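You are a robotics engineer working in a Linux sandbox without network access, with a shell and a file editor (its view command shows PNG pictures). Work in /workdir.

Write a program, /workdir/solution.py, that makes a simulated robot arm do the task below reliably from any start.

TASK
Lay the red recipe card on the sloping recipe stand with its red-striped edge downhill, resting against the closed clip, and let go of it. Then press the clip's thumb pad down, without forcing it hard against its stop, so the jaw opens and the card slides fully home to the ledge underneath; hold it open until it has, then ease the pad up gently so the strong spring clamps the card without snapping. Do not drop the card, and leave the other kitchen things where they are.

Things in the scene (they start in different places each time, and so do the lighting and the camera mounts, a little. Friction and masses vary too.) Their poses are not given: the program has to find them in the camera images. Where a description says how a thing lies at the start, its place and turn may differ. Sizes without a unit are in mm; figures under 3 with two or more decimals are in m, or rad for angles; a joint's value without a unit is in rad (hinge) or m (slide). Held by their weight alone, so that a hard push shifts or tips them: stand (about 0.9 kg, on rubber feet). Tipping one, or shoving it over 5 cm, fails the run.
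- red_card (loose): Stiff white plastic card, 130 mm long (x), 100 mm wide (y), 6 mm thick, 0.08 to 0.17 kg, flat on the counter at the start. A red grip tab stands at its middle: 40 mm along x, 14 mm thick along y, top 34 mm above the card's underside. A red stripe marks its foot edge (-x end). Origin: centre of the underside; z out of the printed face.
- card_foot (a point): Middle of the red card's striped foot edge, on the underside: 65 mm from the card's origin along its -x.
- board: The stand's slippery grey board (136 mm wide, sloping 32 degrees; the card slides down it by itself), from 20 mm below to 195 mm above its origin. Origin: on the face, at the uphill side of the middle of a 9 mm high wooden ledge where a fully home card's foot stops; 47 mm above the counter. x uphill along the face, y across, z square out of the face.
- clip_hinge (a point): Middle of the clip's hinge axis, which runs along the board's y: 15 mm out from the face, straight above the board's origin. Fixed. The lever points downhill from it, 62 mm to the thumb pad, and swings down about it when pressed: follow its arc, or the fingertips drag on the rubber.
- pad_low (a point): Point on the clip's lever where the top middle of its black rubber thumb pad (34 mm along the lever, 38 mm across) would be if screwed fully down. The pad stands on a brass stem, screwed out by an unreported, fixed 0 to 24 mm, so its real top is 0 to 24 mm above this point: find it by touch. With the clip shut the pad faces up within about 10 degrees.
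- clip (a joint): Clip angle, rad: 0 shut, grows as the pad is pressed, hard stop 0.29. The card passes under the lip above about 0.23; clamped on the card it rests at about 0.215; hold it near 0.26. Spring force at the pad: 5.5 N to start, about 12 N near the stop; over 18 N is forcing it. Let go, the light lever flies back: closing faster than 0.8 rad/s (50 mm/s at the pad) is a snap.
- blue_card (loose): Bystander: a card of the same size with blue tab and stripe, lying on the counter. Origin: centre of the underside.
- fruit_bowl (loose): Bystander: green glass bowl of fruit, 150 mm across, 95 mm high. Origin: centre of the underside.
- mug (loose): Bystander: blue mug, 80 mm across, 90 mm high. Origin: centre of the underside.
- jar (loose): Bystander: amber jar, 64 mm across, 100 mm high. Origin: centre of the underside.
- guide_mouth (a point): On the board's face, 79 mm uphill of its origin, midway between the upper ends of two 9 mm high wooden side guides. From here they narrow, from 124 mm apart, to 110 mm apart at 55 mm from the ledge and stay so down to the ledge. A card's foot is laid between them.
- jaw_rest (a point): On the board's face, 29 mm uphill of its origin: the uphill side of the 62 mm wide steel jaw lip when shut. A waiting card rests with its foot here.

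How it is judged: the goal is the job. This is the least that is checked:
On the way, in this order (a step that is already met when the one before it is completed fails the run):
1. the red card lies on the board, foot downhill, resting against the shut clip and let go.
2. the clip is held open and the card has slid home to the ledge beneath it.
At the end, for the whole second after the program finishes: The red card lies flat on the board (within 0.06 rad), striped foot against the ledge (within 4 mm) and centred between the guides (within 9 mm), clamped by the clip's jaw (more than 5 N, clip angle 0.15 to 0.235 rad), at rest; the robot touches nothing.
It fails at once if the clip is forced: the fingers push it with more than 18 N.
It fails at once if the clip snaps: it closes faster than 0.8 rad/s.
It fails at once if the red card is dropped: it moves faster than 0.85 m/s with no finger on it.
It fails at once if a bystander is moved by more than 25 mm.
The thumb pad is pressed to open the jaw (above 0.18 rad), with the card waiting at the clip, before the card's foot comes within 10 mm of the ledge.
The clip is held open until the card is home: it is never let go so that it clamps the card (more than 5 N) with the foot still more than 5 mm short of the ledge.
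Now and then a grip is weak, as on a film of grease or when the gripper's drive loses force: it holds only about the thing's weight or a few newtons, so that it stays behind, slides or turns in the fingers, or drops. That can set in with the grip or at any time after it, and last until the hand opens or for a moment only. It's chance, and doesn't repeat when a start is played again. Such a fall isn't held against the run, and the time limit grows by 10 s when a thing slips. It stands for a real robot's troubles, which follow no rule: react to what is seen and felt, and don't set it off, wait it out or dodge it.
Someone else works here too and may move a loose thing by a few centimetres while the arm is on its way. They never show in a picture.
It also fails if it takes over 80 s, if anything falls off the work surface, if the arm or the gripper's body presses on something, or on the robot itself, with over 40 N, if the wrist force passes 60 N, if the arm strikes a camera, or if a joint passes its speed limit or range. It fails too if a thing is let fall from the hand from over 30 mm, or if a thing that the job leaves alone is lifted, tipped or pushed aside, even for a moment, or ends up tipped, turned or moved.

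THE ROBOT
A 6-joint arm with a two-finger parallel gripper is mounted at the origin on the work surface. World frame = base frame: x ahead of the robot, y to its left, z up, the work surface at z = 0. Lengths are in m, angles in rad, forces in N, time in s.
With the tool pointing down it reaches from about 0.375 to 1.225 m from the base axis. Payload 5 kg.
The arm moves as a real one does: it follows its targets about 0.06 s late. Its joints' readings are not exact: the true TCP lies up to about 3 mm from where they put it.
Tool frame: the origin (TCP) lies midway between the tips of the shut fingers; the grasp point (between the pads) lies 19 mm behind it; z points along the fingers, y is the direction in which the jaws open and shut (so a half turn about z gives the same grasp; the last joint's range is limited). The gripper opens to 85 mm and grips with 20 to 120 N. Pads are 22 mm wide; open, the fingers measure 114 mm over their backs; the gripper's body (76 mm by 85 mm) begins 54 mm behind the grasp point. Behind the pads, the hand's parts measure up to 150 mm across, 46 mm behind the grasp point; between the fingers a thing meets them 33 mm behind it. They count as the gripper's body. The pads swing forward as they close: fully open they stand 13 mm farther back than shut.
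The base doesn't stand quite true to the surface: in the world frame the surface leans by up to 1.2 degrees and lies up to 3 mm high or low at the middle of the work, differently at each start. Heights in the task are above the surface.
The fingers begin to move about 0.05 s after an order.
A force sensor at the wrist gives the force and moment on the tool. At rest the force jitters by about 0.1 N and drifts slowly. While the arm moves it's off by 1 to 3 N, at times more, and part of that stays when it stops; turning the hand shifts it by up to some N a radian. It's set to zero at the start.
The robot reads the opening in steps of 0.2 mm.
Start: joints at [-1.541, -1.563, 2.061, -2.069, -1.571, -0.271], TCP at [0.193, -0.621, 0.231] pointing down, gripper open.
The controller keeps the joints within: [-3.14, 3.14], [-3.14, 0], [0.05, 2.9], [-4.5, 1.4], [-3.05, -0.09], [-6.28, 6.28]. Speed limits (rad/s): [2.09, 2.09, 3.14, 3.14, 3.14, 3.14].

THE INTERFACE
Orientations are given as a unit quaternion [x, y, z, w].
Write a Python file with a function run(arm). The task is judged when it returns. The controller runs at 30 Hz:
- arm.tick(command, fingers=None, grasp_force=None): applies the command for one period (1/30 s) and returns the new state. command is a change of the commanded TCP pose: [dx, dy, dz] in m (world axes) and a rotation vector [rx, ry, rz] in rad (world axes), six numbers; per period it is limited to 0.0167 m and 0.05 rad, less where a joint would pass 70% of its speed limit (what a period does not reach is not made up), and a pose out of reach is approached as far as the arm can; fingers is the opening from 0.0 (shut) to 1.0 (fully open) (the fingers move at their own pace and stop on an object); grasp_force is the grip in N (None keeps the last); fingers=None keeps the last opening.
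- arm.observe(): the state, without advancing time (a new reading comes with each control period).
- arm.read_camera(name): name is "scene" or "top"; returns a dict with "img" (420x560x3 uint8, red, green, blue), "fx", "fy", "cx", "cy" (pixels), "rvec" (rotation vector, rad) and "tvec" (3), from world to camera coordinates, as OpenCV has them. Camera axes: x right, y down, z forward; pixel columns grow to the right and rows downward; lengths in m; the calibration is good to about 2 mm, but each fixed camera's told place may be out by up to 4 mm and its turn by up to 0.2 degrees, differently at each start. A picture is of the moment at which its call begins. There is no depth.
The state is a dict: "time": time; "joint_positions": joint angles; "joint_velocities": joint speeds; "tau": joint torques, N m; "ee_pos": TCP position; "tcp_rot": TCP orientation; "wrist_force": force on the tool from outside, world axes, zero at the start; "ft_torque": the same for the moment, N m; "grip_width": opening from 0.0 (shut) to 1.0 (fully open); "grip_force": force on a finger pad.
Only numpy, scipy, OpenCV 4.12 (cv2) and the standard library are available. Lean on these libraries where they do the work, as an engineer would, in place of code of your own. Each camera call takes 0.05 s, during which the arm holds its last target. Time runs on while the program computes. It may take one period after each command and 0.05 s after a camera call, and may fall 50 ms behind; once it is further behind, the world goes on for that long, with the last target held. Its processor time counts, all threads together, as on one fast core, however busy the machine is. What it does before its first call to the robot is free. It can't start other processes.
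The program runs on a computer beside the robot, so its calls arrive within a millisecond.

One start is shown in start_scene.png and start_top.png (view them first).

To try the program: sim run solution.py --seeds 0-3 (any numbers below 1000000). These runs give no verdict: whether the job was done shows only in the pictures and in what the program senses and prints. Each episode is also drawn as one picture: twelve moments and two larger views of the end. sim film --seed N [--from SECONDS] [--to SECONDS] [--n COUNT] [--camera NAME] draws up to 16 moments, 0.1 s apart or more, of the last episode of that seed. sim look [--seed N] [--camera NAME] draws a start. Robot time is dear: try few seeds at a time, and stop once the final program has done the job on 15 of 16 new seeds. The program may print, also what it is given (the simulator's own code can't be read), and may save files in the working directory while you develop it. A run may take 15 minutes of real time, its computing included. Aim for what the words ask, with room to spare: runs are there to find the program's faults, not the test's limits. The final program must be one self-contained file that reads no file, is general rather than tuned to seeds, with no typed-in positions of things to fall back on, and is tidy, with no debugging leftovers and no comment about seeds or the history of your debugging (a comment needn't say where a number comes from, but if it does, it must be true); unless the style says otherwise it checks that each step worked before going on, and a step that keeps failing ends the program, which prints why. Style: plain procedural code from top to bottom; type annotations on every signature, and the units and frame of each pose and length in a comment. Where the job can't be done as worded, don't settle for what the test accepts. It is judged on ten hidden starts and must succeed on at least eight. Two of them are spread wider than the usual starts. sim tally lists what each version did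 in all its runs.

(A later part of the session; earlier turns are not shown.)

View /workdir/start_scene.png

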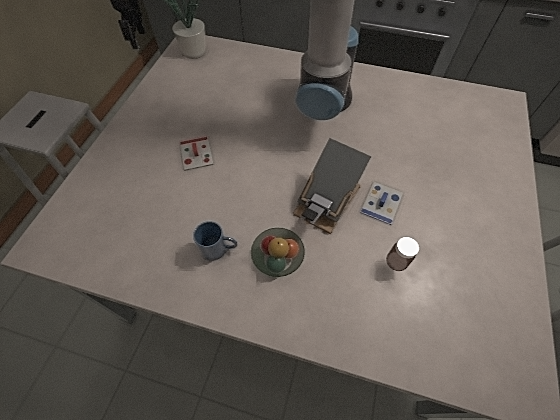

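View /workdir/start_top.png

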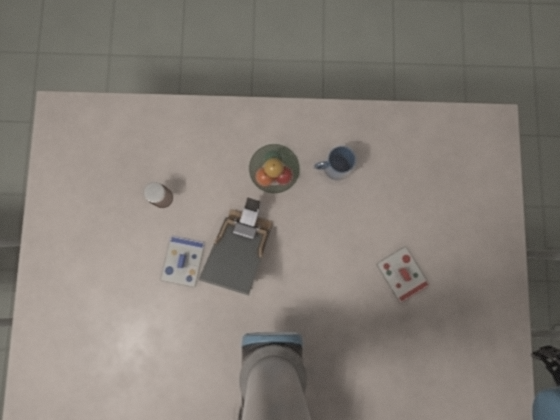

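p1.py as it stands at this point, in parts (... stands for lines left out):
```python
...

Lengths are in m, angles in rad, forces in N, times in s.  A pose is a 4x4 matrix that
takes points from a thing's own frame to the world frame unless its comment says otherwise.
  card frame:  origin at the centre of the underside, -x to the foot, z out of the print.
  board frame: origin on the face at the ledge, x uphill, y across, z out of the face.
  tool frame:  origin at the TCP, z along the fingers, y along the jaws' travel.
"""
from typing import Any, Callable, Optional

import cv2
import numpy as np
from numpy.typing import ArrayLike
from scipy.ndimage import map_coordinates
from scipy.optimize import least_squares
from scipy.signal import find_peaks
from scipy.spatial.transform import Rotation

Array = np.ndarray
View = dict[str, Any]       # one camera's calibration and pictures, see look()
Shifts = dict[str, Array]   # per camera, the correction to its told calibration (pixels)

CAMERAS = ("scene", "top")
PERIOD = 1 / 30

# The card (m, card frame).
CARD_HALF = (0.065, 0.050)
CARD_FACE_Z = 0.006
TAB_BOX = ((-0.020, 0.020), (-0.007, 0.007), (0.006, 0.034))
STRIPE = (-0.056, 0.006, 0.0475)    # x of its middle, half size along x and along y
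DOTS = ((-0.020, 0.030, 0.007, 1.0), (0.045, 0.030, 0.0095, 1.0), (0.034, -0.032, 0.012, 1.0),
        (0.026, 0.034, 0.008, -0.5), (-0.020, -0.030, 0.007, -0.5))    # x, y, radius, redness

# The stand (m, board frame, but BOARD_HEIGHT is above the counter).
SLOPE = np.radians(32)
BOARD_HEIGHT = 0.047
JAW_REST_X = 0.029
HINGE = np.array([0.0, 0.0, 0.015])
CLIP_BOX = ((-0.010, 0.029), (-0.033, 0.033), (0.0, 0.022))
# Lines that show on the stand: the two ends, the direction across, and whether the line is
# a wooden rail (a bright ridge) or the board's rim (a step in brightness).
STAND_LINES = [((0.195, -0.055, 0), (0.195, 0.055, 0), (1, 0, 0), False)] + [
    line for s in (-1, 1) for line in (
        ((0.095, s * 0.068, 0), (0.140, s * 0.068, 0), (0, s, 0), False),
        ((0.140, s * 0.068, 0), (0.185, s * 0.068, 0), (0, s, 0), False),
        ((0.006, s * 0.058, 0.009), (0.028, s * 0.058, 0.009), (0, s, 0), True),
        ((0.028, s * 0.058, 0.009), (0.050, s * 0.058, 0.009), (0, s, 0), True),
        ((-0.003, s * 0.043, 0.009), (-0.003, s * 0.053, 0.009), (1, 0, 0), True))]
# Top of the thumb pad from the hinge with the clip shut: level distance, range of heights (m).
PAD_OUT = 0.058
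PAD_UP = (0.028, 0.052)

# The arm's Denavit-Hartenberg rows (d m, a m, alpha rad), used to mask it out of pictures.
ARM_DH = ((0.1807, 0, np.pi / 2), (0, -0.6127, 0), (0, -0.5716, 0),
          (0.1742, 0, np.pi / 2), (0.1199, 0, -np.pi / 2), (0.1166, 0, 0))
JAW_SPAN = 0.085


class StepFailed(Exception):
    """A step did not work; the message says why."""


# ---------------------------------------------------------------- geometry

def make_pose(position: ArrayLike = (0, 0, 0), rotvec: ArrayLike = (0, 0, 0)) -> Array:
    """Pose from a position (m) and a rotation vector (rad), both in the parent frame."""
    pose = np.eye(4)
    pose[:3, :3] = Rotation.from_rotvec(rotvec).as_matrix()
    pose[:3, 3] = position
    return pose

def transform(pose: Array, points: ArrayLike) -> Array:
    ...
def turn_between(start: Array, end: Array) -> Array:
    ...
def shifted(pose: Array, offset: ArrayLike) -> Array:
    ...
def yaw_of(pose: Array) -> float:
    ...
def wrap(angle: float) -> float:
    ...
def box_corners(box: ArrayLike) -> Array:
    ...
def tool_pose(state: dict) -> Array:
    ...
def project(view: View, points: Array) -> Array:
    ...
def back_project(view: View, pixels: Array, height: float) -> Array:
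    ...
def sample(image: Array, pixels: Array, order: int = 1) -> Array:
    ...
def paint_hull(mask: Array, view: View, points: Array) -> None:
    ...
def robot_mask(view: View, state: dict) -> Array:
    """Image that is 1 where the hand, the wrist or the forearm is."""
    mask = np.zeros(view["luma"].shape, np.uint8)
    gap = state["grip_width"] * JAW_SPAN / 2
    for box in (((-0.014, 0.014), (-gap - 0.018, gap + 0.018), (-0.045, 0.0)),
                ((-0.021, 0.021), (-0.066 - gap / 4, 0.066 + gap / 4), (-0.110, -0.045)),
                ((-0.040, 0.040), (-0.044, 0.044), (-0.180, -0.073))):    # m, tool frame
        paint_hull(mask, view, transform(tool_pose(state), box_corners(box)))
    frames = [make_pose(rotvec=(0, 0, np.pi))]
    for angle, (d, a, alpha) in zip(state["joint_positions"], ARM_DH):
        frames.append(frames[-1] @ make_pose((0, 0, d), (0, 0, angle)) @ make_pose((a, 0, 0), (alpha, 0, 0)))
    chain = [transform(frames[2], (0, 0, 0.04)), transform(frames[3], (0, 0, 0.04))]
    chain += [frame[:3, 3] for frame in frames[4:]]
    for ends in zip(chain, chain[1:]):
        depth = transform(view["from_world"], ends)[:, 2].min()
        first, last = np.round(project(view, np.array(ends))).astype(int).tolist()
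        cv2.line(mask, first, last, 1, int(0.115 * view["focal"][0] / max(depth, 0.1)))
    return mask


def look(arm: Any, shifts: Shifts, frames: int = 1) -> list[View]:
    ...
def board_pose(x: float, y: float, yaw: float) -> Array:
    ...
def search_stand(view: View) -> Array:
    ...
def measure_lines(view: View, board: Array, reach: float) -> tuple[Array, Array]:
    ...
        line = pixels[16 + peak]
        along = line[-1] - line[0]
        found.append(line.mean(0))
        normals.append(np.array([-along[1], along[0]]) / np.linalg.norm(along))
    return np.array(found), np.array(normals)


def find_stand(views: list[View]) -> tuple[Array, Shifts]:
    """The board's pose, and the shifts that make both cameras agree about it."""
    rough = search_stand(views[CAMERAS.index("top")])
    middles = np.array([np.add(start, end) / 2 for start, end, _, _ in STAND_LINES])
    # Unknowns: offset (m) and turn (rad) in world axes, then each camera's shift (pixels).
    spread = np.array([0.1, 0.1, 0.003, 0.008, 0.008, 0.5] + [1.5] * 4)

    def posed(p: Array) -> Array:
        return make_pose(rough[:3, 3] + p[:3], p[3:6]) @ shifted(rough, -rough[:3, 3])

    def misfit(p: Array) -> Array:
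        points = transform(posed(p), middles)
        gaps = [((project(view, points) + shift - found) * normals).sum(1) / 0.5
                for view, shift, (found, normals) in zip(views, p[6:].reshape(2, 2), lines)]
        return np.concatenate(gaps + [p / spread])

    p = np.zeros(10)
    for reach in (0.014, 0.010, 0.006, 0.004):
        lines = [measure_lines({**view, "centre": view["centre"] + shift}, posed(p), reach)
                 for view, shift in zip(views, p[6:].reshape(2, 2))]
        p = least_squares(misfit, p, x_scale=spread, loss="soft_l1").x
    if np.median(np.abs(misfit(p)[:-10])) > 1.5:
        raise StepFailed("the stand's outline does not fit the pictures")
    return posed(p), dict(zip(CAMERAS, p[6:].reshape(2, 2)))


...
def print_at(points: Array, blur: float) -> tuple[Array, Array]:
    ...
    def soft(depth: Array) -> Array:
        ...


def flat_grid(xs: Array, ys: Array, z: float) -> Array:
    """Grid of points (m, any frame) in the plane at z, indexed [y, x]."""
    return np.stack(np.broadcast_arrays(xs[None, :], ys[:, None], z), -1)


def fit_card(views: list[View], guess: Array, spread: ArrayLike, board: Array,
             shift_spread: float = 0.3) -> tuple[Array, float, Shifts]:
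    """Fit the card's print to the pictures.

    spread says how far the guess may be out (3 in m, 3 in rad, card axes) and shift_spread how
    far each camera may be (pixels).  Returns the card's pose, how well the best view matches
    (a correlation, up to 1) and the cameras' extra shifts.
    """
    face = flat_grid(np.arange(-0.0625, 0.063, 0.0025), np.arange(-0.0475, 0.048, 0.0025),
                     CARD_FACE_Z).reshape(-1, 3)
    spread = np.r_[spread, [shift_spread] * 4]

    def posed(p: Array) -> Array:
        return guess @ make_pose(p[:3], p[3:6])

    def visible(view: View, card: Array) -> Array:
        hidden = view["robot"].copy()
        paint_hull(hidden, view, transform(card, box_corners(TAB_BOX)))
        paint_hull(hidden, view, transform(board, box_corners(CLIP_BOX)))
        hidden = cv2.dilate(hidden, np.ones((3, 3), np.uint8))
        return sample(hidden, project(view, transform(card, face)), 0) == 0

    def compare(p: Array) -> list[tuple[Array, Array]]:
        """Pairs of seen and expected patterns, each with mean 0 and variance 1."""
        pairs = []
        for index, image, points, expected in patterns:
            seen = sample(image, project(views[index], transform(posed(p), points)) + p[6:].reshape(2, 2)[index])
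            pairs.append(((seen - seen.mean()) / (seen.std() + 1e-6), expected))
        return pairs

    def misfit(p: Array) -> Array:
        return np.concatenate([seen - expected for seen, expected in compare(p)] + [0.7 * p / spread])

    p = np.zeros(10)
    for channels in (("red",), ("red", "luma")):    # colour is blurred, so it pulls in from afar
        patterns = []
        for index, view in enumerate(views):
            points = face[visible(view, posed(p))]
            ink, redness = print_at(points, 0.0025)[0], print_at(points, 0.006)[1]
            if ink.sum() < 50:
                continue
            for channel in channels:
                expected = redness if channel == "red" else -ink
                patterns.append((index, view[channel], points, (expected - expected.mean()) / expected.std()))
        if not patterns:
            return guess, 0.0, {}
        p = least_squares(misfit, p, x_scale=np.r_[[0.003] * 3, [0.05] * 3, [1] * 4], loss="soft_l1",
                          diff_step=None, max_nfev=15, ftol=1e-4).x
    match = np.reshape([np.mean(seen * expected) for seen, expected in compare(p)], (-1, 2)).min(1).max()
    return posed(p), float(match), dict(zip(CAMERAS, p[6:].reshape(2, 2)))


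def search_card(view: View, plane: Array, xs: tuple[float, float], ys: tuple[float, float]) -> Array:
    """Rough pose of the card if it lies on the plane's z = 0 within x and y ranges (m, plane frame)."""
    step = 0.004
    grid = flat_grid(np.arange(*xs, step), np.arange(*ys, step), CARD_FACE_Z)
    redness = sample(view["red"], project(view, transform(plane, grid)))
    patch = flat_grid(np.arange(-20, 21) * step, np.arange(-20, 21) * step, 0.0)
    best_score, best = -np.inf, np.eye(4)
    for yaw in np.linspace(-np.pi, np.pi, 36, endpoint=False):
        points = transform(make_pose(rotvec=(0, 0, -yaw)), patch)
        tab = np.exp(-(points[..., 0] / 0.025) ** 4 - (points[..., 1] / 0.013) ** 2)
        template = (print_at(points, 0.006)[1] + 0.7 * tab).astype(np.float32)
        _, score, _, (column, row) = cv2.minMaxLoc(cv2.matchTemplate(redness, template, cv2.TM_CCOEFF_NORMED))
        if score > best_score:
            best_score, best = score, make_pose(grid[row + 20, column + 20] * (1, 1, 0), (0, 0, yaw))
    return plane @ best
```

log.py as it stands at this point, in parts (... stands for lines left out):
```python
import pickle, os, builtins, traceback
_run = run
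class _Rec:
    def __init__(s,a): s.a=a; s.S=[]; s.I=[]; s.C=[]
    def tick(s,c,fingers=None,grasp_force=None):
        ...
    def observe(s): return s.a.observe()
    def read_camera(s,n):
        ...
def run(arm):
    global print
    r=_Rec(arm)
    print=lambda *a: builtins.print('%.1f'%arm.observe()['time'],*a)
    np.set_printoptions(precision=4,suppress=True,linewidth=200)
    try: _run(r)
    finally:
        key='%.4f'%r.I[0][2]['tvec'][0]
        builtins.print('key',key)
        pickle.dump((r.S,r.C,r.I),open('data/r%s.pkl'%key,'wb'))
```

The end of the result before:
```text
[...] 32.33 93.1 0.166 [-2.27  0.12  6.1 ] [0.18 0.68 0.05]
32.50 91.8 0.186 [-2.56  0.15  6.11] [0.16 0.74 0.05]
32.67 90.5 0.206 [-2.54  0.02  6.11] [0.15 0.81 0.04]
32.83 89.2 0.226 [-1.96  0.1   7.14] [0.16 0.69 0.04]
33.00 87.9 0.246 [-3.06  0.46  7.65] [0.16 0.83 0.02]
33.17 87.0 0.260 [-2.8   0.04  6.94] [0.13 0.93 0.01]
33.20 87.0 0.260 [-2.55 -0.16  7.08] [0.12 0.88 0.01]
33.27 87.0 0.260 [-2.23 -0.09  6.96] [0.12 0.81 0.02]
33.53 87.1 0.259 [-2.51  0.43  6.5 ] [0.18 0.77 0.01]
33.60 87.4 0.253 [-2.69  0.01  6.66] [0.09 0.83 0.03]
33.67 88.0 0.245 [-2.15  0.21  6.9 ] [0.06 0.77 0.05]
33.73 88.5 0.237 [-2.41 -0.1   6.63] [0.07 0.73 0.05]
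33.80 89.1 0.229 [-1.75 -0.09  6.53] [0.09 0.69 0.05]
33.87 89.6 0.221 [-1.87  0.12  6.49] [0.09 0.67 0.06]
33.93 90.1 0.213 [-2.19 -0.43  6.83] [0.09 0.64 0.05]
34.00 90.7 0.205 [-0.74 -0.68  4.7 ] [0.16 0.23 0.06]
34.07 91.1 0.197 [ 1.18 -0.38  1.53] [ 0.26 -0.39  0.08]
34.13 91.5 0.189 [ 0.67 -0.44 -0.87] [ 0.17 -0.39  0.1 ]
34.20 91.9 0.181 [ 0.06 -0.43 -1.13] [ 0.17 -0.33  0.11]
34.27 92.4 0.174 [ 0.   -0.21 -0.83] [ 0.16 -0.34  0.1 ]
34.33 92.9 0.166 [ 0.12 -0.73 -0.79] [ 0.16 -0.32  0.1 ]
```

```bash
cd /workdir; python3 - <<'E'
s=open('p1.py').read()
def rep(a,b):
    global s
    assert s.count(a)==1,a
    s=s.replace(a,b)
# masks
i=s.index("    chain = [transform(frames[2]");j=s.index("    return mask\n")
s=s[:i]+'''    chain = [transform(frames[2], (0, 0, 0.039)), transform(frames[3], (0, 0, 0.039))]
    chain += [frame[:3, 3] for frame in frames[4:]]
    angles = np.linspace(0, 2 * np.pi, 16, endpoint=False)
    ring = 0.050 * np.c_[np.cos(angles), np.sin(angles)] @ view["from_world"][:2, :3]
    for first, last in zip(chain, chain[1:]):
        paint_hull(mask, view, np.r_[first + ring, last + ring])
'''+s[j:]
rep('''PAD_OUT = 0.058
PAD_UP = (0.028, 0.052)
''','''PAD_OUT = 0.056
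PAD_UP = (0.026, 0.052)
PAD_TILT = np.radians(10)    # of the shut pad's top, towards the hinge
CLIP_HOLD = 0.25             # clip angles (rad), counted from the first touch of the pad
CLIP_MOST = 0.28
CLIP_CLAMPED = 0.215
PRESS_LIMIT = 14.0           # N
''')
rep('''JAW_SPAN = 0.085
''','''JAW_SPAN = 0.085     # m between the open pads
JAW_READY = 0.5      # opening round the tab, small enough to keep the knuckles off the neighbours
GRIP_FORCE = 45.0    # N
TIP_GAP = 0.006      # m that the open fingertips rise off the card before they close
CARRY_Z = 0.180      # m, world z of the carried card: above the board and the bystanders
TRAVEL_Z = 0.210     # m, world z of the empty hand's TCP
GOOD_MATCH = 0.55    # of the card's print to the pictures, see fit_card()
''')
rep('''JAW_REST_X = 0.029
''','''WAITING_X = 0.029 + CARD_HALF_LENGTH    # of the card's origin, foot against the shut jaw
HOME_X = CARD_HALF_LENGTH               # the same, foot against the ledge
LANDING_X = 0.076 + CARD_HALF_LENGTH    # the same, foot in the mouth of the guides
''')
rep("CARD_HALF = (0.065, 0.050)","CARD_HALF_LENGTH = 0.065")
rep('''    """A step did not work; the message says why."""
''','''    """A step did not work; the message says why."""


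class WeakGrip(StepFailed):
    """The tab is still between the fingers, but they have lost their force."""
''')
i=s.index("def fit_card(");j=s.index("def search_card(")
s=s[:i]+'''def fit_card(views: list[View], board: Array, guess: Array, spread: ArrayLike) -> tuple[float, Array]:
    """Fit the card's print to the pictures; returns the match (a correlation, up to 1) and the pose.

    spread says how far the guess may be out: three offsets (m) and three turns (rad), card axes.
    """
    face = flat_grid(np.arange(-0.0625, 0.063, 0.0025), np.arange(-0.0475, 0.048, 0.0025),
                     CARD_FACE_Z).reshape(-1, 3)

    def posed(p: Array) -> Array:
        return guess @ make_pose(p[:3], p[3:])

    def visible(view: View, card: Array) -> Array:
        hidden = view["robot"].copy()
        paint_hull(hidden, view, transform(card, box_corners(TAB_BOX)))
        paint_hull(hidden, view, transform(board, box_corners(CLIP_BOX)))
        hidden = cv2.dilate(hidden, np.ones((3, 3), np.uint8))
        return sample(hidden, project(view, transform(card, face)), 0) == 0

    def standardise(values: Array, ramps: Array) -> Array:
        """The values at unit variance, without the even gradients that lighting adds."""
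        values = values - ramps @ (ramps.T @ values)
        return values / (values.std() + 1e-6)

    def mismatch(p: Array) -> Array:
        card = posed(p)
        return np.concatenate([
            standardise(sample(view[channel], project(view, transform(card, points))), ramps) - expected
            for view, channel, points, ramps, expected in patterns])

    p = np.zeros(6)
    for channels in (("red",), ("red", "luma")):    # colour is blurred, so it pulls in from afar
        patterns, ink_seen = [], 0.0
        for view in views:
            points = face[visible(view, posed(p))]
            ink, redness = print_at(points, 0.0025)[0], print_at(points, 0.006)[1]
            if ink.sum() > 40:
                ink_seen += ink.sum()
                ramps = np.linalg.qr(points)[0]
                patterns += [(view, channel, points, ramps, standardise({"red": redness, "luma": -ink}[channel], ramps))
                             for channel in channels]
        if not patterns:
            return 0.0, guess
        p = least_squares(lambda q: np.r_[mismatch(q), 2 * q / spread], p, loss="soft_l1",
                          x_scale=[0.003] * 3 + [0.05] * 3, max_nfev=15, ftol=1e-4).x
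    correlation = 1 - np.mean(mismatch(p) ** 2) / 2
    return float(correlation * ink_seen / (ink_seen + 12)), posed(p)


'''+s[j:]
rep("from typing import Any, Callable, Optional","from typing import Any, Callable, Optional")
s+='''

def best_fit(fits: list[tuple[float, Array]]) -> tuple[float, Array]:
    """The (match, pose) with the highest match."""
    return max(fits, key=lambda fit: fit[0])


def find_card(views: list[View], board: Array) -> Array:
    """The card's pose wherever it is: on the counter, on the board, or propped up on something."""
    planes = ((np.eye(4), (0.0, 1.1), (-0.8, 0.8)), (board, (-0.04, 0.25), (-0.12, 0.12)))
    guesses = [(view, search_card(view, *plane)) for view in views for plane in planes]
    match, card = best_fit([fit_card(views, board, guess, (0.03, 0.03, 0.008, 0.01, 0.01, 0.3))
                            for _, guess in guesses])
    if match < 0.85:
        fits = [(match + 0.05, card)]    # lying flat is the likelier answer
        for view, guess in guesses:
            ray = np.linalg.inv(view["from_world"])[:3, 3] - guess[:3, 3]
            fits += [fit_card(views, board, shifted(guess, ray * rise / ray[2]), (0.05,) * 3 + (0.5,) * 3)
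                     for rise in (0.005, 0.025, 0.045)]
        match, card = best_fit(fits)
    if match < GOOD_MATCH:
        raise StepFailed("the red card's printed face is nowhere to be seen")
    return card


def track_card(views: list[View], board: Array, guess: Array) -> Optional[Array]:
    """The card's pose if it shows within some centimetres of the guess and in the same plane."""
    spread = (0.03, 0.03, 0.001, 0.003, 0.003, 0.3)
    fits = [fit_card(views, board, guess, spread)]
    if fits[0][0] < 0.8:
        fits += [fit_card(views, board, search_card(view, guess, (-0.15, 0.15), (-0.15, 0.15)), spread)
                 for view in views]
    match, card = best_fit(fits)
    return card if match > GOOD_MATCH else None


def lies_at(card: Array, board: Array, x: float) -> bool:
    """Whether the card lies between the guides, foot downhill, with its origin at x (m, board frame)."""
    offset = transform(np.linalg.inv(board), card[:3, 3]) - (x, 0, 0)
    return bool(np.all(np.abs(offset) < (0.005, 0.009, 0.007))
                and np.linalg.norm(turn_between(board, card)) < 0.2)


def see_card_on_board(arm: Any, shifts: Shifts, board: Array) -> Optional[Array]:
    """The card's pose if it shows on the board's face near the clip."""
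    views = look(arm, shifts, 2)
    match, card = best_fit([fit_card(views, board, board @ make_pose((x, 0, 0.001)),
                                     (0.03, 0.01, 0.001, 0.003, 0.003, 0.05))
                            for x in (HOME_X, (HOME_X + WAITING_X) / 2, WAITING_X)])
    return card if match > GOOD_MATCH else None


# ---------------------------------------------------------------- moving and feeling

def hold(arm: Any, seconds: float, fingers: Optional[float] = None) -> list[dict]:
    """Stand still for a while (s), setting the opening if given; returns the states."""
    return [arm.tick(np.zeros(6), fingers, GRIP_FORCE) for _ in range(round(seconds / PERIOD))]


def step(arm: Any, last: Array, pose: Array) -> dict:
    """One period that takes the commanded tool pose from last to pose."""
    return arm.tick(np.r_[pose[:3, 3] - last[:3, 3], turn_between(last, pose)])


def follow(arm: Any, path: list[Array], limit: float, watch: Optional[Watch] = None) -> Optional[Array]:
    """Run through tool poses, one a period, showing each state to watch.

    A sudden change of the wrist force by more than limit (N) is a touch: the tool returns to
    where it began, and the force (N, world axes) is returned.  Comparing with the recent
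    readings keeps the sensor's drift out of it.
    """
    states = [arm.observe()] * 5
    path = path + [path[-1]] * 5
    for last, pose in zip(path, path[1:]):
        states.append(step(arm, last, pose))
        if watch:
            watch(states[-1])
        force = states[-1]["wrist_force"] - np.median([s["wrist_force"] for s in states[-24:-5]], 0)
        if np.linalg.norm(force) > limit:
            step(arm, pose, tool_pose(states[-2]))
            hold(arm, 0.2)
            return force
    return None


def move(arm: Any, target: Array, watch: Optional[Watch] = None, speed: float = 0.45) -> None:
    """Take the tool smoothly to a pose at up to speed (m/s), swinging round the base."""
    for _ in range(3):
        start = tool_pose(arm.observe())
        distance = np.linalg.norm(target[:3, 3] - start[:3, 3])
        if distance < 0.0005 and np.linalg.norm(turn_between(start, target)) < 0.004:
            return
        swing = np.array([0, 0, wrap(np.arctan2(*target[1::-1, 3]) - np.arctan2(*start[1::-1, 3]))])
        end = make_pose(rotvec=-swing) @ target
        turn = turn_between(start, end)
        angle = max(np.linalg.norm(turn), np.linalg.norm(turn + swing), 1.2 * abs(swing[2]))
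        seconds = max(np.pi / 2 * distance / speed, np.pi / 2 * angle / 1.4,
                      2 * np.sqrt(distance), 0.9 * np.sqrt(angle), 0.15)
        shares = (1 - np.cos(np.linspace(0, np.pi, int(seconds / PERIOD) + 2))) / 2
        path = [make_pose(rotvec=s * swing) @ make_pose((1 - s) * start[:3, 3] + s * end[:3, 3], s * turn)
                @ shifted(start, -start[:3, 3]) for s in shares]
        if follow(arm, path, 25.0, watch) is not None:
            raise StepFailed("the hand bumped into something")
    if np.linalg.norm(target[:3, 3] - arm.observe()["ee_pos"]) > 0.003:
        raise StepFailed("the arm cannot reach its target")


def nudge(arm: Any, offset: Array, watch: Optional[Watch] = None) -> None:
    """Move the tool by an offset (m, world axes)."""
    move(arm, shifted(tool_pose(arm.observe()), offset), watch)


def feel(arm: Any, direction: Array, distance: float, speed: float,
         watch: Optional[Watch] = None) -> Optional[Array]:
    """Go up to distance (m) along a direction (world axes) at speed (m/s); the force of a touch, if any."""
    start = tool_pose(arm.observe())
    path = [shifted(start, direction * d) for d in np.arange(0, max(distance, 1e-6), speed * PERIOD)]
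    return follow(arm, path, 2.0 + 70 * speed, watch)


def approach(arm: Any, direction: Array, free: float, further: float,
             watch: Optional[Watch] = None) -> Optional[Array]:
    """Feel briskly through a distance that should be free (m), then slowly for some further (m)."""
    start = arm.observe()["ee_pos"]
    if free > 0.002 and feel(arm, direction, free, 0.020, watch) is not None:
        nudge(arm, -0.0015 * direction, watch)
    gone = (arm.observe()["ee_pos"] - start) @ direction
    return feel(arm, direction, free + further - gone, 0.006, watch)


def turned_about(pose: Array, point: Array, rotvec: Array) -> Array:
    """The pose turned by a rotation vector (rad, world axes) about a point (m, world frame)."""
    return make_pose(point, rotvec) @ shifted(pose, -point)


def rise_clear(arm: Any) -> None:
    """Take the hand straight up to its travelling height."""
    nudge(arm, UP * max(0.0, TRAVEL_Z - arm.observe()["ee_pos"][2]))


# ---------------------------------------------------------------- laying the card on the stand

def watch_tab(state: dict) -> None:
    """Fail if the fingers have closed past the tab's thickness."""
    if state["grip_width"] * JAW_SPAN < 0.008:
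        raise StepFailed("the card is not in the fingers")


def watch_grip(state: dict) -> None:
    """Fail if the tab is gone or the fingers no longer press on it."""
    watch_tab(state)
    if state["grip_force"] < 0.3 * GRIP_FORCE:
        raise WeakGrip("the grip is weak")


def hand_turn(board: Array) -> Array:
    """The tool's turn in the card or board frame: fingers down, last joint mid-range at the stand."""
    outward = board[:2, 0] @ board[:2, 3] > 0
    return make_pose(rotvec=(np.pi, 0, 0) if outward else (0, np.pi, 0))


def grasp_card(arm: Any, shifts: Shifts, board: Array, card: Array) -> Array:
    """Close the fingers on the tab; returns the tool's pose in the card frame."""
    hover = make_pose((0, 0, 0.055)) @ hand_turn(board)    # card frame
    hold(arm, PERIOD, JAW_READY)
    above = card @ hover
    move(arm, shifted(above, UP * max(0.0, TRAVEL_Z - above[2, 3])))
    for _ in range(3):    # the card may have been moved meanwhile
        move(arm, card @ hover)
        seen = track_card(look(arm, shifts, 2), board, card)
        if seen is None:
            break
        settled = np.linalg.norm(seen[:3, 3] - card[:3, 3]) < 0.005
        card = seen
        if settled:
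            break
    move(arm, card @ hover)

    if approach(arm, -card[:3, 2], 0.040, 0.025) is None:
        raise StepFailed("the fingertips did not find the card's face")
    if transform(np.linalg.inv(card), arm.observe()["ee_pos"])[2] > 0.022:
        raise StepFailed("a finger came down on something beside the card's face")
    nudge(arm, TIP_GAP * card[:3, 2])
    seen = track_card(look(arm, shifts), board, card)
    if seen is not None and np.linalg.norm(seen[:3, 3] - card[:3, 3]) > 0.010:
        raise StepFailed("the card was moved from under the hand")
    state = hold(arm, 0.6, 0.0)[-1]
    watch_grip(state)
    if state["grip_width"] * JAW_SPAN > 0.018:
        raise StepFailed("the fingers did not close flat on the tab")
    return make_pose((0, 0, CARD_FACE_Z + TIP_GAP)) @ hand_turn(board)


def carry_card(arm: Any, board: Array, grip: Array) -> None:
    """Bring the card over the board, parallel to it; grip is the tool's pose in the card frame."""
    picked = tool_pose(arm.observe())
    lifted = shifted(picked, UP * (CARRY_Z + grip[2, 3] - picked[2, 3]))
    over_board = board @ make_pose((LANDING_X, 0, 0.045))
    start, end = (make_pose((*pose[:2, 3], CARRY_Z), (0, 0, yaw_of(board))) @ grip
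                  for pose in (picked, over_board))
    try:
        move(arm, lifted, watch_grip)
        move(arm, start, watch_grip)
    except WeakGrip:    # put the card back, to be gripped afresh
        hold(arm, 0.2)
        move(arm, shifted(picked, UP * (arm.observe()["ee_pos"][2] - picked[2, 3])), watch_tab)
        move(arm, shifted(picked, UP * 0.020), watch_tab)
        feel(arm, -UP, 0.020, 0.012, watch_tab)
        raise
    move(arm, end, watch_tab)
    move(arm, over_board @ grip, watch_tab)


def bed_card(arm: Any, board: Array, grip: Array) -> None:
    """Leave the card parallel to the board and just off it, however it sits in the fingers.

    After the first touch the card is rocked about its foot until its head touches, then
    about its head until its foot touches.  grip is the tool's pose in the card frame.
    """
    normal = board[:3, 2]
    if approach(arm, -normal, 0.034, 0.025, watch_tab) is None:
        raise StepFailed("the card did not meet the board")
    for _ in range(3):
        before = tool_pose(arm.observe())
        for pivot_x, sense in ((-CARD_HALF_LENGTH, 1), (0.054, -1)):
            nudge(arm, 0.0012 * normal, watch_tab)
            tool = tool_pose(arm.observe())
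            pivot = transform(tool @ np.linalg.inv(grip), (pivot_x, 0, 0))
            path = [turned_about(tool, pivot, sense * angle * board[:3, 1])
                    for angle in np.arange(0, 0.3, 0.07 * PERIOD)]
            follow(arm, path, 2.3, watch_tab)
        if np.linalg.norm(turn_between(before, tool_pose(arm.observe()))) < 0.1:
            break
    nudge(arm, 0.0015 * normal, watch_tab)


def slide_to_clip(arm: Any, shifts: Shifts, board: Array) -> None:
    """Centre the bedded card between the guides and take it downhill until it meets the jaw."""
    seen = track_card(look(arm, shifts, 2), board, board @ make_pose((LANDING_X, 0, 0.002)))
    x, y, _ = (LANDING_X, 0, 0) if seen is None else transform(np.linalg.inv(board), seen[:3, 3])
    if abs(y) > 0.015:
        raise StepFailed("the card is not in the mouth of the guides")
    nudge(arm, -y * board[:3, 1], watch_tab)
    uphill = board[:3, 0]
    goal = arm.observe()["ee_pos"] - (x - WAITING_X) * uphill    # m, world frame
    for _ in range(6):
        left = (arm.observe()["ee_pos"] - goal) @ uphill
        force = approach(arm, -uphill, left - 0.005, 0.010, watch_tab)
        if force is None:
            return
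        axis = np.abs(force @ board[:3, :3]).argmax()
        if axis == 0:
            return
        nudge(arm, 0.0015 * np.sign(force @ board[:3, axis]) * board[:3, axis], watch_tab)    # give way


def let_go(arm: Any) -> None:
    """Open the fingers and draw them back off the tab."""
    hold(arm, 0.2)
    tool = tool_pose(hold(arm, 0.5, JAW_READY)[-1])
    nudge(arm, -0.045 * tool[:3, 2])


# ---------------------------------------------------------------- working the clip

def over_pad(board: Array, view: View, height: float) -> Array:
    """Tool pose over the thumb pad at a height (m) above the hinge.

    The hand leans sideways, out of this view's line of sight to the card.  It starts less
    tilted than the pad, so that the fingertips' outer edge presses, where the spring is lightest.
    """
    level = board @ make_pose(HINGE, (0, SLOPE, 0))    # x level and uphill, z up
    camera_side = np.sign(transform(np.linalg.inv(view["from_world"] @ level), (0, 0, 0))[1])
    return (level @ make_pose((0.003 - PAD_OUT, camera_side * 0.005, height), (0, 0.4 * PAD_TILT, 0))
            @ make_pose(rotvec=(camera_side * np.radians(16), 0, 0)) @ hand_turn(board))


def touch_pad(arm: Any, board: Array, view: View) -> None:
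    """Bring the shut fingertips down until they just touch the thumb pad."""
    move(arm, over_pad(board, view, PAD_UP[1] + 0.016))
    if feel(arm, -UP, PAD_UP[1] - PAD_UP[0] + 0.028, 0.012) is None:
        raise StepFailed("the fingertips did not find the thumb pad")
    nudge(arm, 0.0015 * UP)
    if feel(arm, -UP, 0.005, 0.003) is None:
        raise StepFailed("the thumb pad was not where it was first felt")


def swing_clip(arm: Any, board: Array, press: dict, angle: float, rate: float) -> bool:
    """Turn the hand with the lever to a clip angle (rad) at a rate (rad/s); False if the clip resists.

    press holds the tool pose and the wrist force (N, world axes) at the first touch, the angle
    reached (rad), and the give (m, world axes with the clip shut) that keeps the fingertips
    from dragging on the rubber.
    """
    hinge, axis = transform(board, HINGE), -board[:3, 1]
    shut_normal = transform(make_pose(rotvec=(PAD_TILT + SLOPE) * board[:3, 1]), board[:3, 2])

    def pose() -> Array:
        return turned_about(shifted(press["touch"], press["give"]), hinge, press["angle"] * axis)

    opening = angle > press["angle"]
    pushes = []
    for press_angle in np.linspace(press["angle"], angle, int(abs(angle - press["angle"]) / rate / PERIOD) + 2)[1:]:
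        force = transform(make_pose(rotvec=-press["angle"] * axis), arm.observe()["wrist_force"] - press["zero"])
        pushes.append(force @ shut_normal)
        at_stop = press["angle"] > 0.2 and pushes[-1] - np.median(pushes[-15:]) > 2.5
        if opening and (at_stop or np.linalg.norm(force) > PRESS_LIMIT):
            return False
        drag = force - pushes[-1] * shut_normal
        excess = max(0.0, 1 - 2.0 / (np.linalg.norm(drag) + 1e-6)) if pushes[-1] > 4 else 0.0
        last = pose()
        press["give"] = np.clip(press["give"] + 0.0004 * PERIOD * excess * drag, -0.002, 0.002)
        press["angle"] = press_angle
        step(arm, last, pose())
    return True


def work_clip(arm: Any, shifts: Shifts, board: Array, view: View) -> None:
    """Press the pad, hold it until the card is seen at home, and ease it up again."""
    touch_pad(arm, board, view)
    nudge(arm, 0.001 * UP)
    zero = np.mean([state["wrist_force"] for state in hold(arm, 0.2)], 0)
    last = tool_pose(arm.observe())
    press = {"touch": shifted(last, -0.001 * UP), "zero": zero, "angle": 0.0, "give": np.zeros(3)}
    step(arm, last, press["touch"])

    free = swing_clip(arm, board, press, 0.21, 0.15)
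    for angle in np.linspace(CLIP_HOLD, CLIP_MOST, 5):
        free = free and swing_clip(arm, board, press, angle, 0.04)
        if not free:
            swing_clip(arm, board, press, press["angle"] - 0.012, 0.15)
            free = False
        hold(arm, 0.6)
        card = see_card_on_board(arm, shifts, board)
        if card is not None and lies_at(card, board, HOME_X):
            break
        if card is None and angle > CLIP_HOLD + 0.01:
            print("the card is hidden; it will be checked once the hand is clear")
            break
    swing_clip(arm, board, press, CLIP_CLAMPED - 0.04, 0.07)
    swing_clip(arm, board, press, -0.04, 0.25)


# ---------------------------------------------------------------- the job

def lay_card(arm: Any, shifts: Shifts, board: Array, view: View) -> None:
    """Get the card to wait at the shut clip, starting afresh from a clear view after any mishap."""
    lookout = tool_pose(arm.observe())
    for _ in range(4):
        card = find_card(look(arm, shifts, 2), board)
        try:
            if not lies_at(card, board, WAITING_X):
                grip = grasp_card(arm, shifts, board, card)
                carry_card(arm, board, grip)
                bed_card(arm, board, grip)
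                slide_to_clip(arm, shifts, board)
                let_go(arm)
            else:
                move(arm, over_pad(board, view, 0.150))
            hold(arm, PERIOD, 0.0)
            move(arm, over_pad(board, view, PAD_UP[1] + 0.035))
            card = see_card_on_board(arm, shifts, board)
            if card is not None and lies_at(card, board, WAITING_X):
                return
            raise StepFailed("the card is not seen waiting at the clip")
        except StepFailed as failure:
            print(f"{failure}; looking again")
            let_go(arm)
            rise_clear(arm)
            move(arm, lookout)
    raise StepFailed("the card could not be laid against the clip")


def clamp_card(arm: Any, shifts: Shifts, board: Array, view: View) -> None:
    """Work the clip until the card is home under it, and leave the hand clear."""
    for _ in range(2):
        work_clip(arm, shifts, board, view)
        move(arm, over_pad(board, view, PAD_UP[1] + 0.035))
        card = see_card_on_board(arm, shifts, board)
        if card is not None and lies_at(card, board, HOME_X):
            return
        print("the card is not seen at the ledge")
    raise StepFailed("the card did not slide home")


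def run(arm: Any) -> None:
    """Do the job, or print why it could not be done."""
    try:
        views = look(arm, {}, 3)
        board, shifts = find_stand(views)
        front_view = views[CAMERAS.index("scene")]
        lay_card(arm, shifts, board, front_view)
        clamp_card(arm, shifts, board, front_view)
        print("the card is home under the clip")
    except StepFailed as failure:
        print(f"stopped: {failure}")
'''
rep('''calibration (pixels)
''','''calibration (pixels)
Watch = Callable[[dict], None]    # looks at a state and raises StepFailed if something is wrong
''')
rep("PERIOD = 1 / 30\n","PERIOD = 1 / 30\nUP = np.array([0.0, 0.0, 1.0])\n")
rep('''            free = False
        hold''','''        hold''')
open('solution.py','w').write(s)
E
cat > log.py <<'E'

# ---- development wrapper
import pickle, os, builtins, traceback
_run = run
class _Rec:
    def __init__(s,a): s.a=a; s.S=[]; s.I=[]; s.C=[]; s.hook=None
    def tick(s,c,fingers=None,grasp_force=None):
        if s.hook: fingers,grasp_force=s.hook(fingers,grasp_force)
        st=s.a.tick(c,fingers,grasp_force); s.S.append(st); s.C.append(np.array(c,float)); return st
    def observe(s): return s.a.observe()
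    def read_camera(s,n):
        st=s.a.observe(); r=s.a.read_camera(n); s.I.append((n,st,r)); return r
_B=[np.eye(4)]
def _wrap(name,fmt):
    f=globals()[name]
    def g(*a,**k):
        r=f(*a,**k); m=fmt(r,*a)
        if m is not None: print(name,m)
        return r
    globals()[name]=g
def _rel(c):
    if c is None: return 'None'
    d=np.linalg.inv(_B[0])@c
    return 'board %s %s'%((d[:3,3]*1e3).round(1),turn_between(np.eye(4),d).round(2)) if np.linalg.norm(d[:3,3]-(.1,0,0))<.1 else 'world %s yaw %.2f n %s'%((c[:3,3]*1e3).round(1),yaw_of(c),c[:2,2].round(2))
_M=[0]
def _fs(r,*a): _B[0]=r[0]; return '%s yaw %.1f'%((r[0][:3,3]*1e3).round(),np.degrees(yaw_of(r[0])))
_wrap('find_stand',_fs)
_wrap('best_fit',lambda r,*a:_M.__setitem__(0,r[0]))
for n in('find_card','track_card','see_card_on_board'): _wrap(n,lambda r,*a:'%.2f '%_M[0]+_rel(r))
_wrap('approach',lambda r,arm,*a:'F %s tcp %s'%(None if r is None else r.round(1),_rel(tool_pose(arm.observe()))))
_wrap('bed_card',lambda r,arm,b,g:_rel(tool_pose(arm.observe())@np.linalg.inv(g)))
_wrap('touch_pad',lambda r,arm,b,v:'up %.1f'%(1e3*(arm.observe()['ee_pos'][2]-transform(b,HINGE)[2])))
def _sw(r,arm,b,p,a,rate):
    if a>.24 or not r or (.1<a<.2): return '%s %.3f F %s give %s'%(r,p['angle'],(arm.observe()['wrist_force']-p['zero']).round(1),(p['give']*1e3).round(1))
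_wrap('swing_clip',_sw)
def _inject(r): pass
def run(arm):
    global print
    r=_Rec(arm);_inject(r)
    print=lambda *a: builtins.print('%.1f'%arm.observe()['time'],*a)
    np.set_printoptions(precision=4,suppress=True,linewidth=200)
    try: _run(r)
    finally:
        key='%.5f'%r.I[0][2]['tvec'][0]
        builtins.print('key',key)
        pickle.dump((r.S,r.C,r.I),open('data/r%s.pkl'%key,'wb'))
E
cat solution.py log.py > dev.py; sim run dev.py --seeds 1-4
```

```text
seed 1: ran (40.48 s, 1.85 s of it while the program computed)
  peaks (forces smoothed over 0.04 s; joint_speed as a share of its limit): {'wrist_N': 8.94, 'joint_speed': 0.52}
  printed:
    0.6 find_stand [569.  -8.  46.] yaw -161.4
    1.8 find_card 0.88 world [466.8 192.8   3. ] yaw -2.60 n [0.01 0.  ]
    6.6 track_card 0.80 world [467.3 192.8   3.3] yaw -2.62 n [0.01 0.  ]
    11.3 approach F [-2.7 -0.  10.5] tcp world [467.3 192.8   7.5] yaw 0.52 n [-0.01 -0.  ]
    11.9 track_card 0.76 world [467.1 192.5   3.4] yaw -2.61 n [0.01 0.  ]
    19.2 approach F [1.3 0.6 2.4] tcp board [140.9  -0.1  17.9] [ 0.   -3.14 -0.  ]
    21.5 bed_card board [140.9  -0.    7.2] [ 0.   -0.02  0.  ]
    21.7 track_card 0.90 board [139.7  -4.    6.8] [-0. -0. -0.]
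    25.5 approach F [-2.1 -0.7  2.6] tcp board [94.3  4.  19.2] [-0.    3.12  0.  ]
    28.1 see_card_on_board 0.85 board [93.5 -0.6  2. ] [-0.    0.   -0.01]
    32.1 touch_pad up 44.8
    35.1 swing_clip True 0.250 F [-1.9  0.3  7.7] give [-0.6  0.  -0.1]
    36.0 see_card_on_board 0.87 board [65.   0.1  1. ] [0. 0. 0.]
    37.1 swing_clip True 0.175 F [ 0.5 -0.2 -0.6] give [-0.7  0.  -0.1]
    39.2 see_card_on_board 0.57 board [63.6 -0.5  1. ] [-0.   -0.   -0.02]
    39.2 the card is home under the clip
    key 0.10266
seed 2: ran (44.6 s, 1.47 s of it while the program computed)
  peaks (forces smoothed over 0.04 s; joint_speed as a share of its limit): {'wrist_N': 8.37, 'joint_speed': 0.44}; upsets: ['red_card was moved 19 mm at 5.7 s']
  printed:
    0.6 find_stand [564. -49.  47.] yaw 164.5
    1.3 find_card 0.93 world [536.2 363.1   9.3] yaw -1.33 n [-0.  0.]
    6.6 track_card 0.88 world [552.9 353.6   9.5] yaw -1.32 n [-0.  0.]
    7.3 track_card 0.88 world [552.6 353.6   9.7] yaw -1.32 n [-0.  0.]
    12.6 approach F [-1.8 -0.8  5.4] tcp world [552.6 353.7  10.5] yaw 1.82 n [ 0. -0.]
    13.0 track_card 0.85 world [551.3 353.7   8.8] yaw -1.32 n [-0.  0.]
    23.1 approach F [ 0.9 -0.4  2.3] tcp board [140.9  -0.1  14.9] [ 0.   -3.14 -0.  ]
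    25.5 bed_card board [140.9  -0.    3.7] [-0.   -0.03  0.  ]
    25.8 track_card 0.94 board [139.2  -2.    7.6] [ 0. -0.  0.]
    29.6 approach F [-2.3  0.7  2.8] tcp board [94.6  2.  15.7] [-0.    3.11 -0.  ]
    32.4 see_card_on_board 0.92 board [93.4  0.1  3.7] [-0.   -0.   -0.01]
    36.0 touch_pad up 49.2
    39.1 swing_clip True 0.250 F [-2.1  0.4  8.2] give [-0.4  0.1 -0.1]
    40.0 see_card_on_board 0.87 board [64.5  0.1  4.1] [-0.   -0.   -0.01]
    41.1 swing_clip True 0.175 F [ 0.3 -0.2 -0.3] give [-0.4  0.1 -0.1]
    43.2 see_card_on_board 0.92 board [64.4  0.2  4.5] [-0.    0.   -0.01]
    43.2 the card is home under the clip
    key 0.17109
seed 3: ran (44.6 s, 1.57 s of it while the program computed)
  peaks (forces smoothed over 0.04 s; joint_speed as a share of its limit): {'wrist_N': 8.69, 'joint_speed': 0.44}; upsets: ['red_card was moved 25 mm at 4.1 s']
  printed:
    0.8 find_stand [544. -86.  45.] yaw -176.6
    1.5 find_card 0.92 world [527.  235.6   1.3] yaw -1.20 n [-0.01  0.  ]
    6.5 track_card 0.89 world [514.1 257.4   0.7] yaw -1.20 n [-0.01  0.  ]
    7.2 track_card 0.92 world [514.1 257.4   1.1] yaw -1.20 n [-0.01  0.  ]
    11.8 approach F [-1.2 -0.   4.2] tcp world [514.1 257.4   3.7] yaw 1.94 n [ 0.01 -0.  ]
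    12.2 track_card 0.89 world [514.4 257.4   1.3] yaw -1.20 n [-0.01  0.  ]
    22.9 approach F [ 0.7 -0.2  2.3] tcp board [140.9  -0.1   9.8] [ 0.   -3.14 -0.  ]
    25.1 bed_card board [140.9  -0.1  -1. ] [0. 0. 0.]
    25.4 track_card 0.92 board [140.2   1.2   0.7] [ 0. -0.  0.]
    29.1 approach F [-2.3  0.1  2.3] tcp board [95.2 -1.3 11. ] [ 0.   -3.14 -0.  ]
    31.7 see_card_on_board 0.85 board [94.2 -0.8 -0.2] [-0.    0.    0.01]
    36.0 touch_pad up 41.4
    39.0 swing_clip True 0.250 F [-1.6  0.5  8.8] give [-0.3  0.1 -0. ]
    40.0 see_card_on_board 0.89 board [65.2 -0.1  0.2] [-0.  0. -0.]
    41.1 swing_clip True 0.175 F [ 0.1 -0.1  0.3] give [-0.3  0.1 -0. ]
    43.2 see_card_on_board 0.84 board [65.6 -0.1  0.1] [-0.    0.   -0.01]
    43.2 the card is home under the clip
    key 0.15645
seed 4: ran (42.13 s, 1.8 s of it while the program computed)
  peaks (forces smoothed over 0.04 s; joint_speed as a share of its limit): {'wrist_N': 9.85, 'joint_speed': 0.45}
  printed:
    0.5 find_stand [622. -21.  47.] yaw 163.1
    1.7 find_card 0.93 world [433.3 415.7   7.3] yaw 3.02 n [0.01 0.  ]
    7.2 track_card 0.91 world [433.3 417.    7.3] yaw 3.01 n [0.01 0.  ]
    12.3 approach F [-1.6 -1.1  6.8] tcp world [433.4 417.1   9.5] yaw -0.13 n [-0.01 -0.  ]
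    12.7 track_card 0.89 world [433.2 416.8   7.2] yaw 3.02 n [0.01 0.  ]
    20.3 approach F [1.7 0.  2.9] tcp board [140.9  -0.1  19.3] [ 0.   -3.14 -0.  ]
    22.5 bed_card board [140.9  -0.1   8.9] [-0.   -0.02  0.  ]
    22.7 track_card 0.91 board [140.4   0.6   7.7] [ 0.   -0.    0.01]
    26.5 approach F [-2.7  1.   2.6] tcp board [93.9 -0.7 20.9] [-0.    3.12 -0.  ]
    29.2 see_card_on_board 0.90 board [93.7  0.1  3.6] [-0.   -0.   -0.01]
    33.5 touch_pad up 41.2
    36.5 swing_clip True 0.250 F [-2.2  0.6  9.3] give [-0.9  0.2 -0.2]
    37.6 see_card_on_board 0.89 board [64.5 -0.1  3.8] [-0. -0.  0.]
    38.7 swing_clip True 0.175 F [-0.2 -0.1 -0.2] give [-1.   0.2 -0.2]
    40.8 see_card_on_board 0.89 board [64.7  0.4  3.2] [-0.   -0.   -0.01]
    40.8 the card is home under the clip
    key 0.11329
seed 1 drawn, picture: /workdir/pics/film_14_1.png
seed 2 drawn, picture: /workdir/pics/film_14_2.png
seed 3 drawn, picture: /workdir/pics/film_14_3.png
seed 4 drawn, picture: /workdir/pics/film_14_4.png
4 run
```

View /workdir/pics/film_14_1.png

```bash
cd /workdir; python3 plot.py 0.10266 10; sim film --seed 2 --from 24 --to 44 --n 8
```

View /workdir/pics/p.png

View /workdir/pics/i.png

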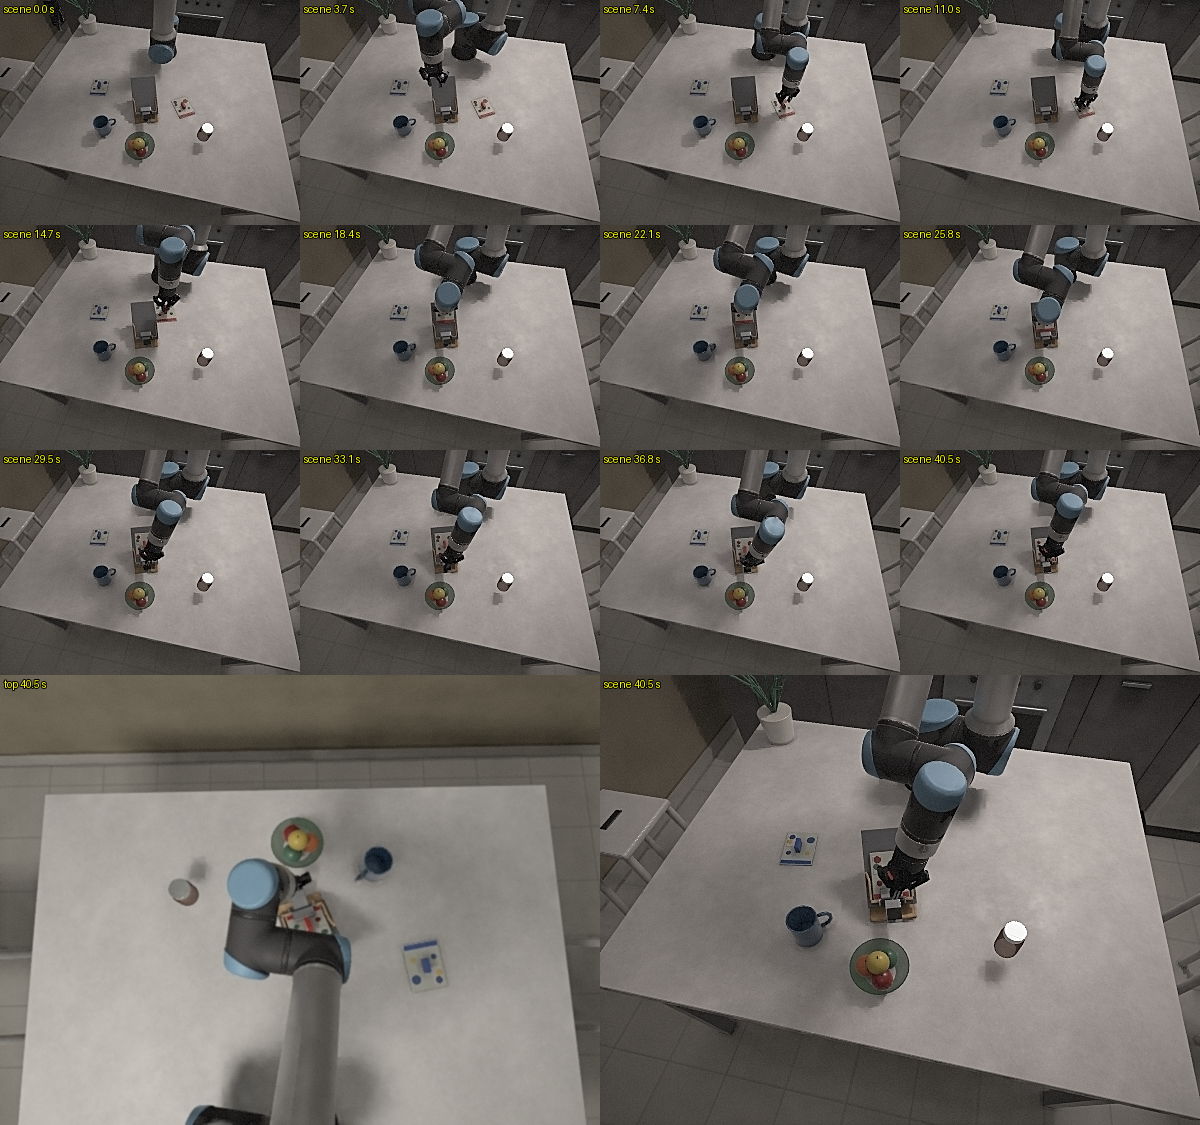

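```text
picture: /workdir/pics/part_0_2.png
```

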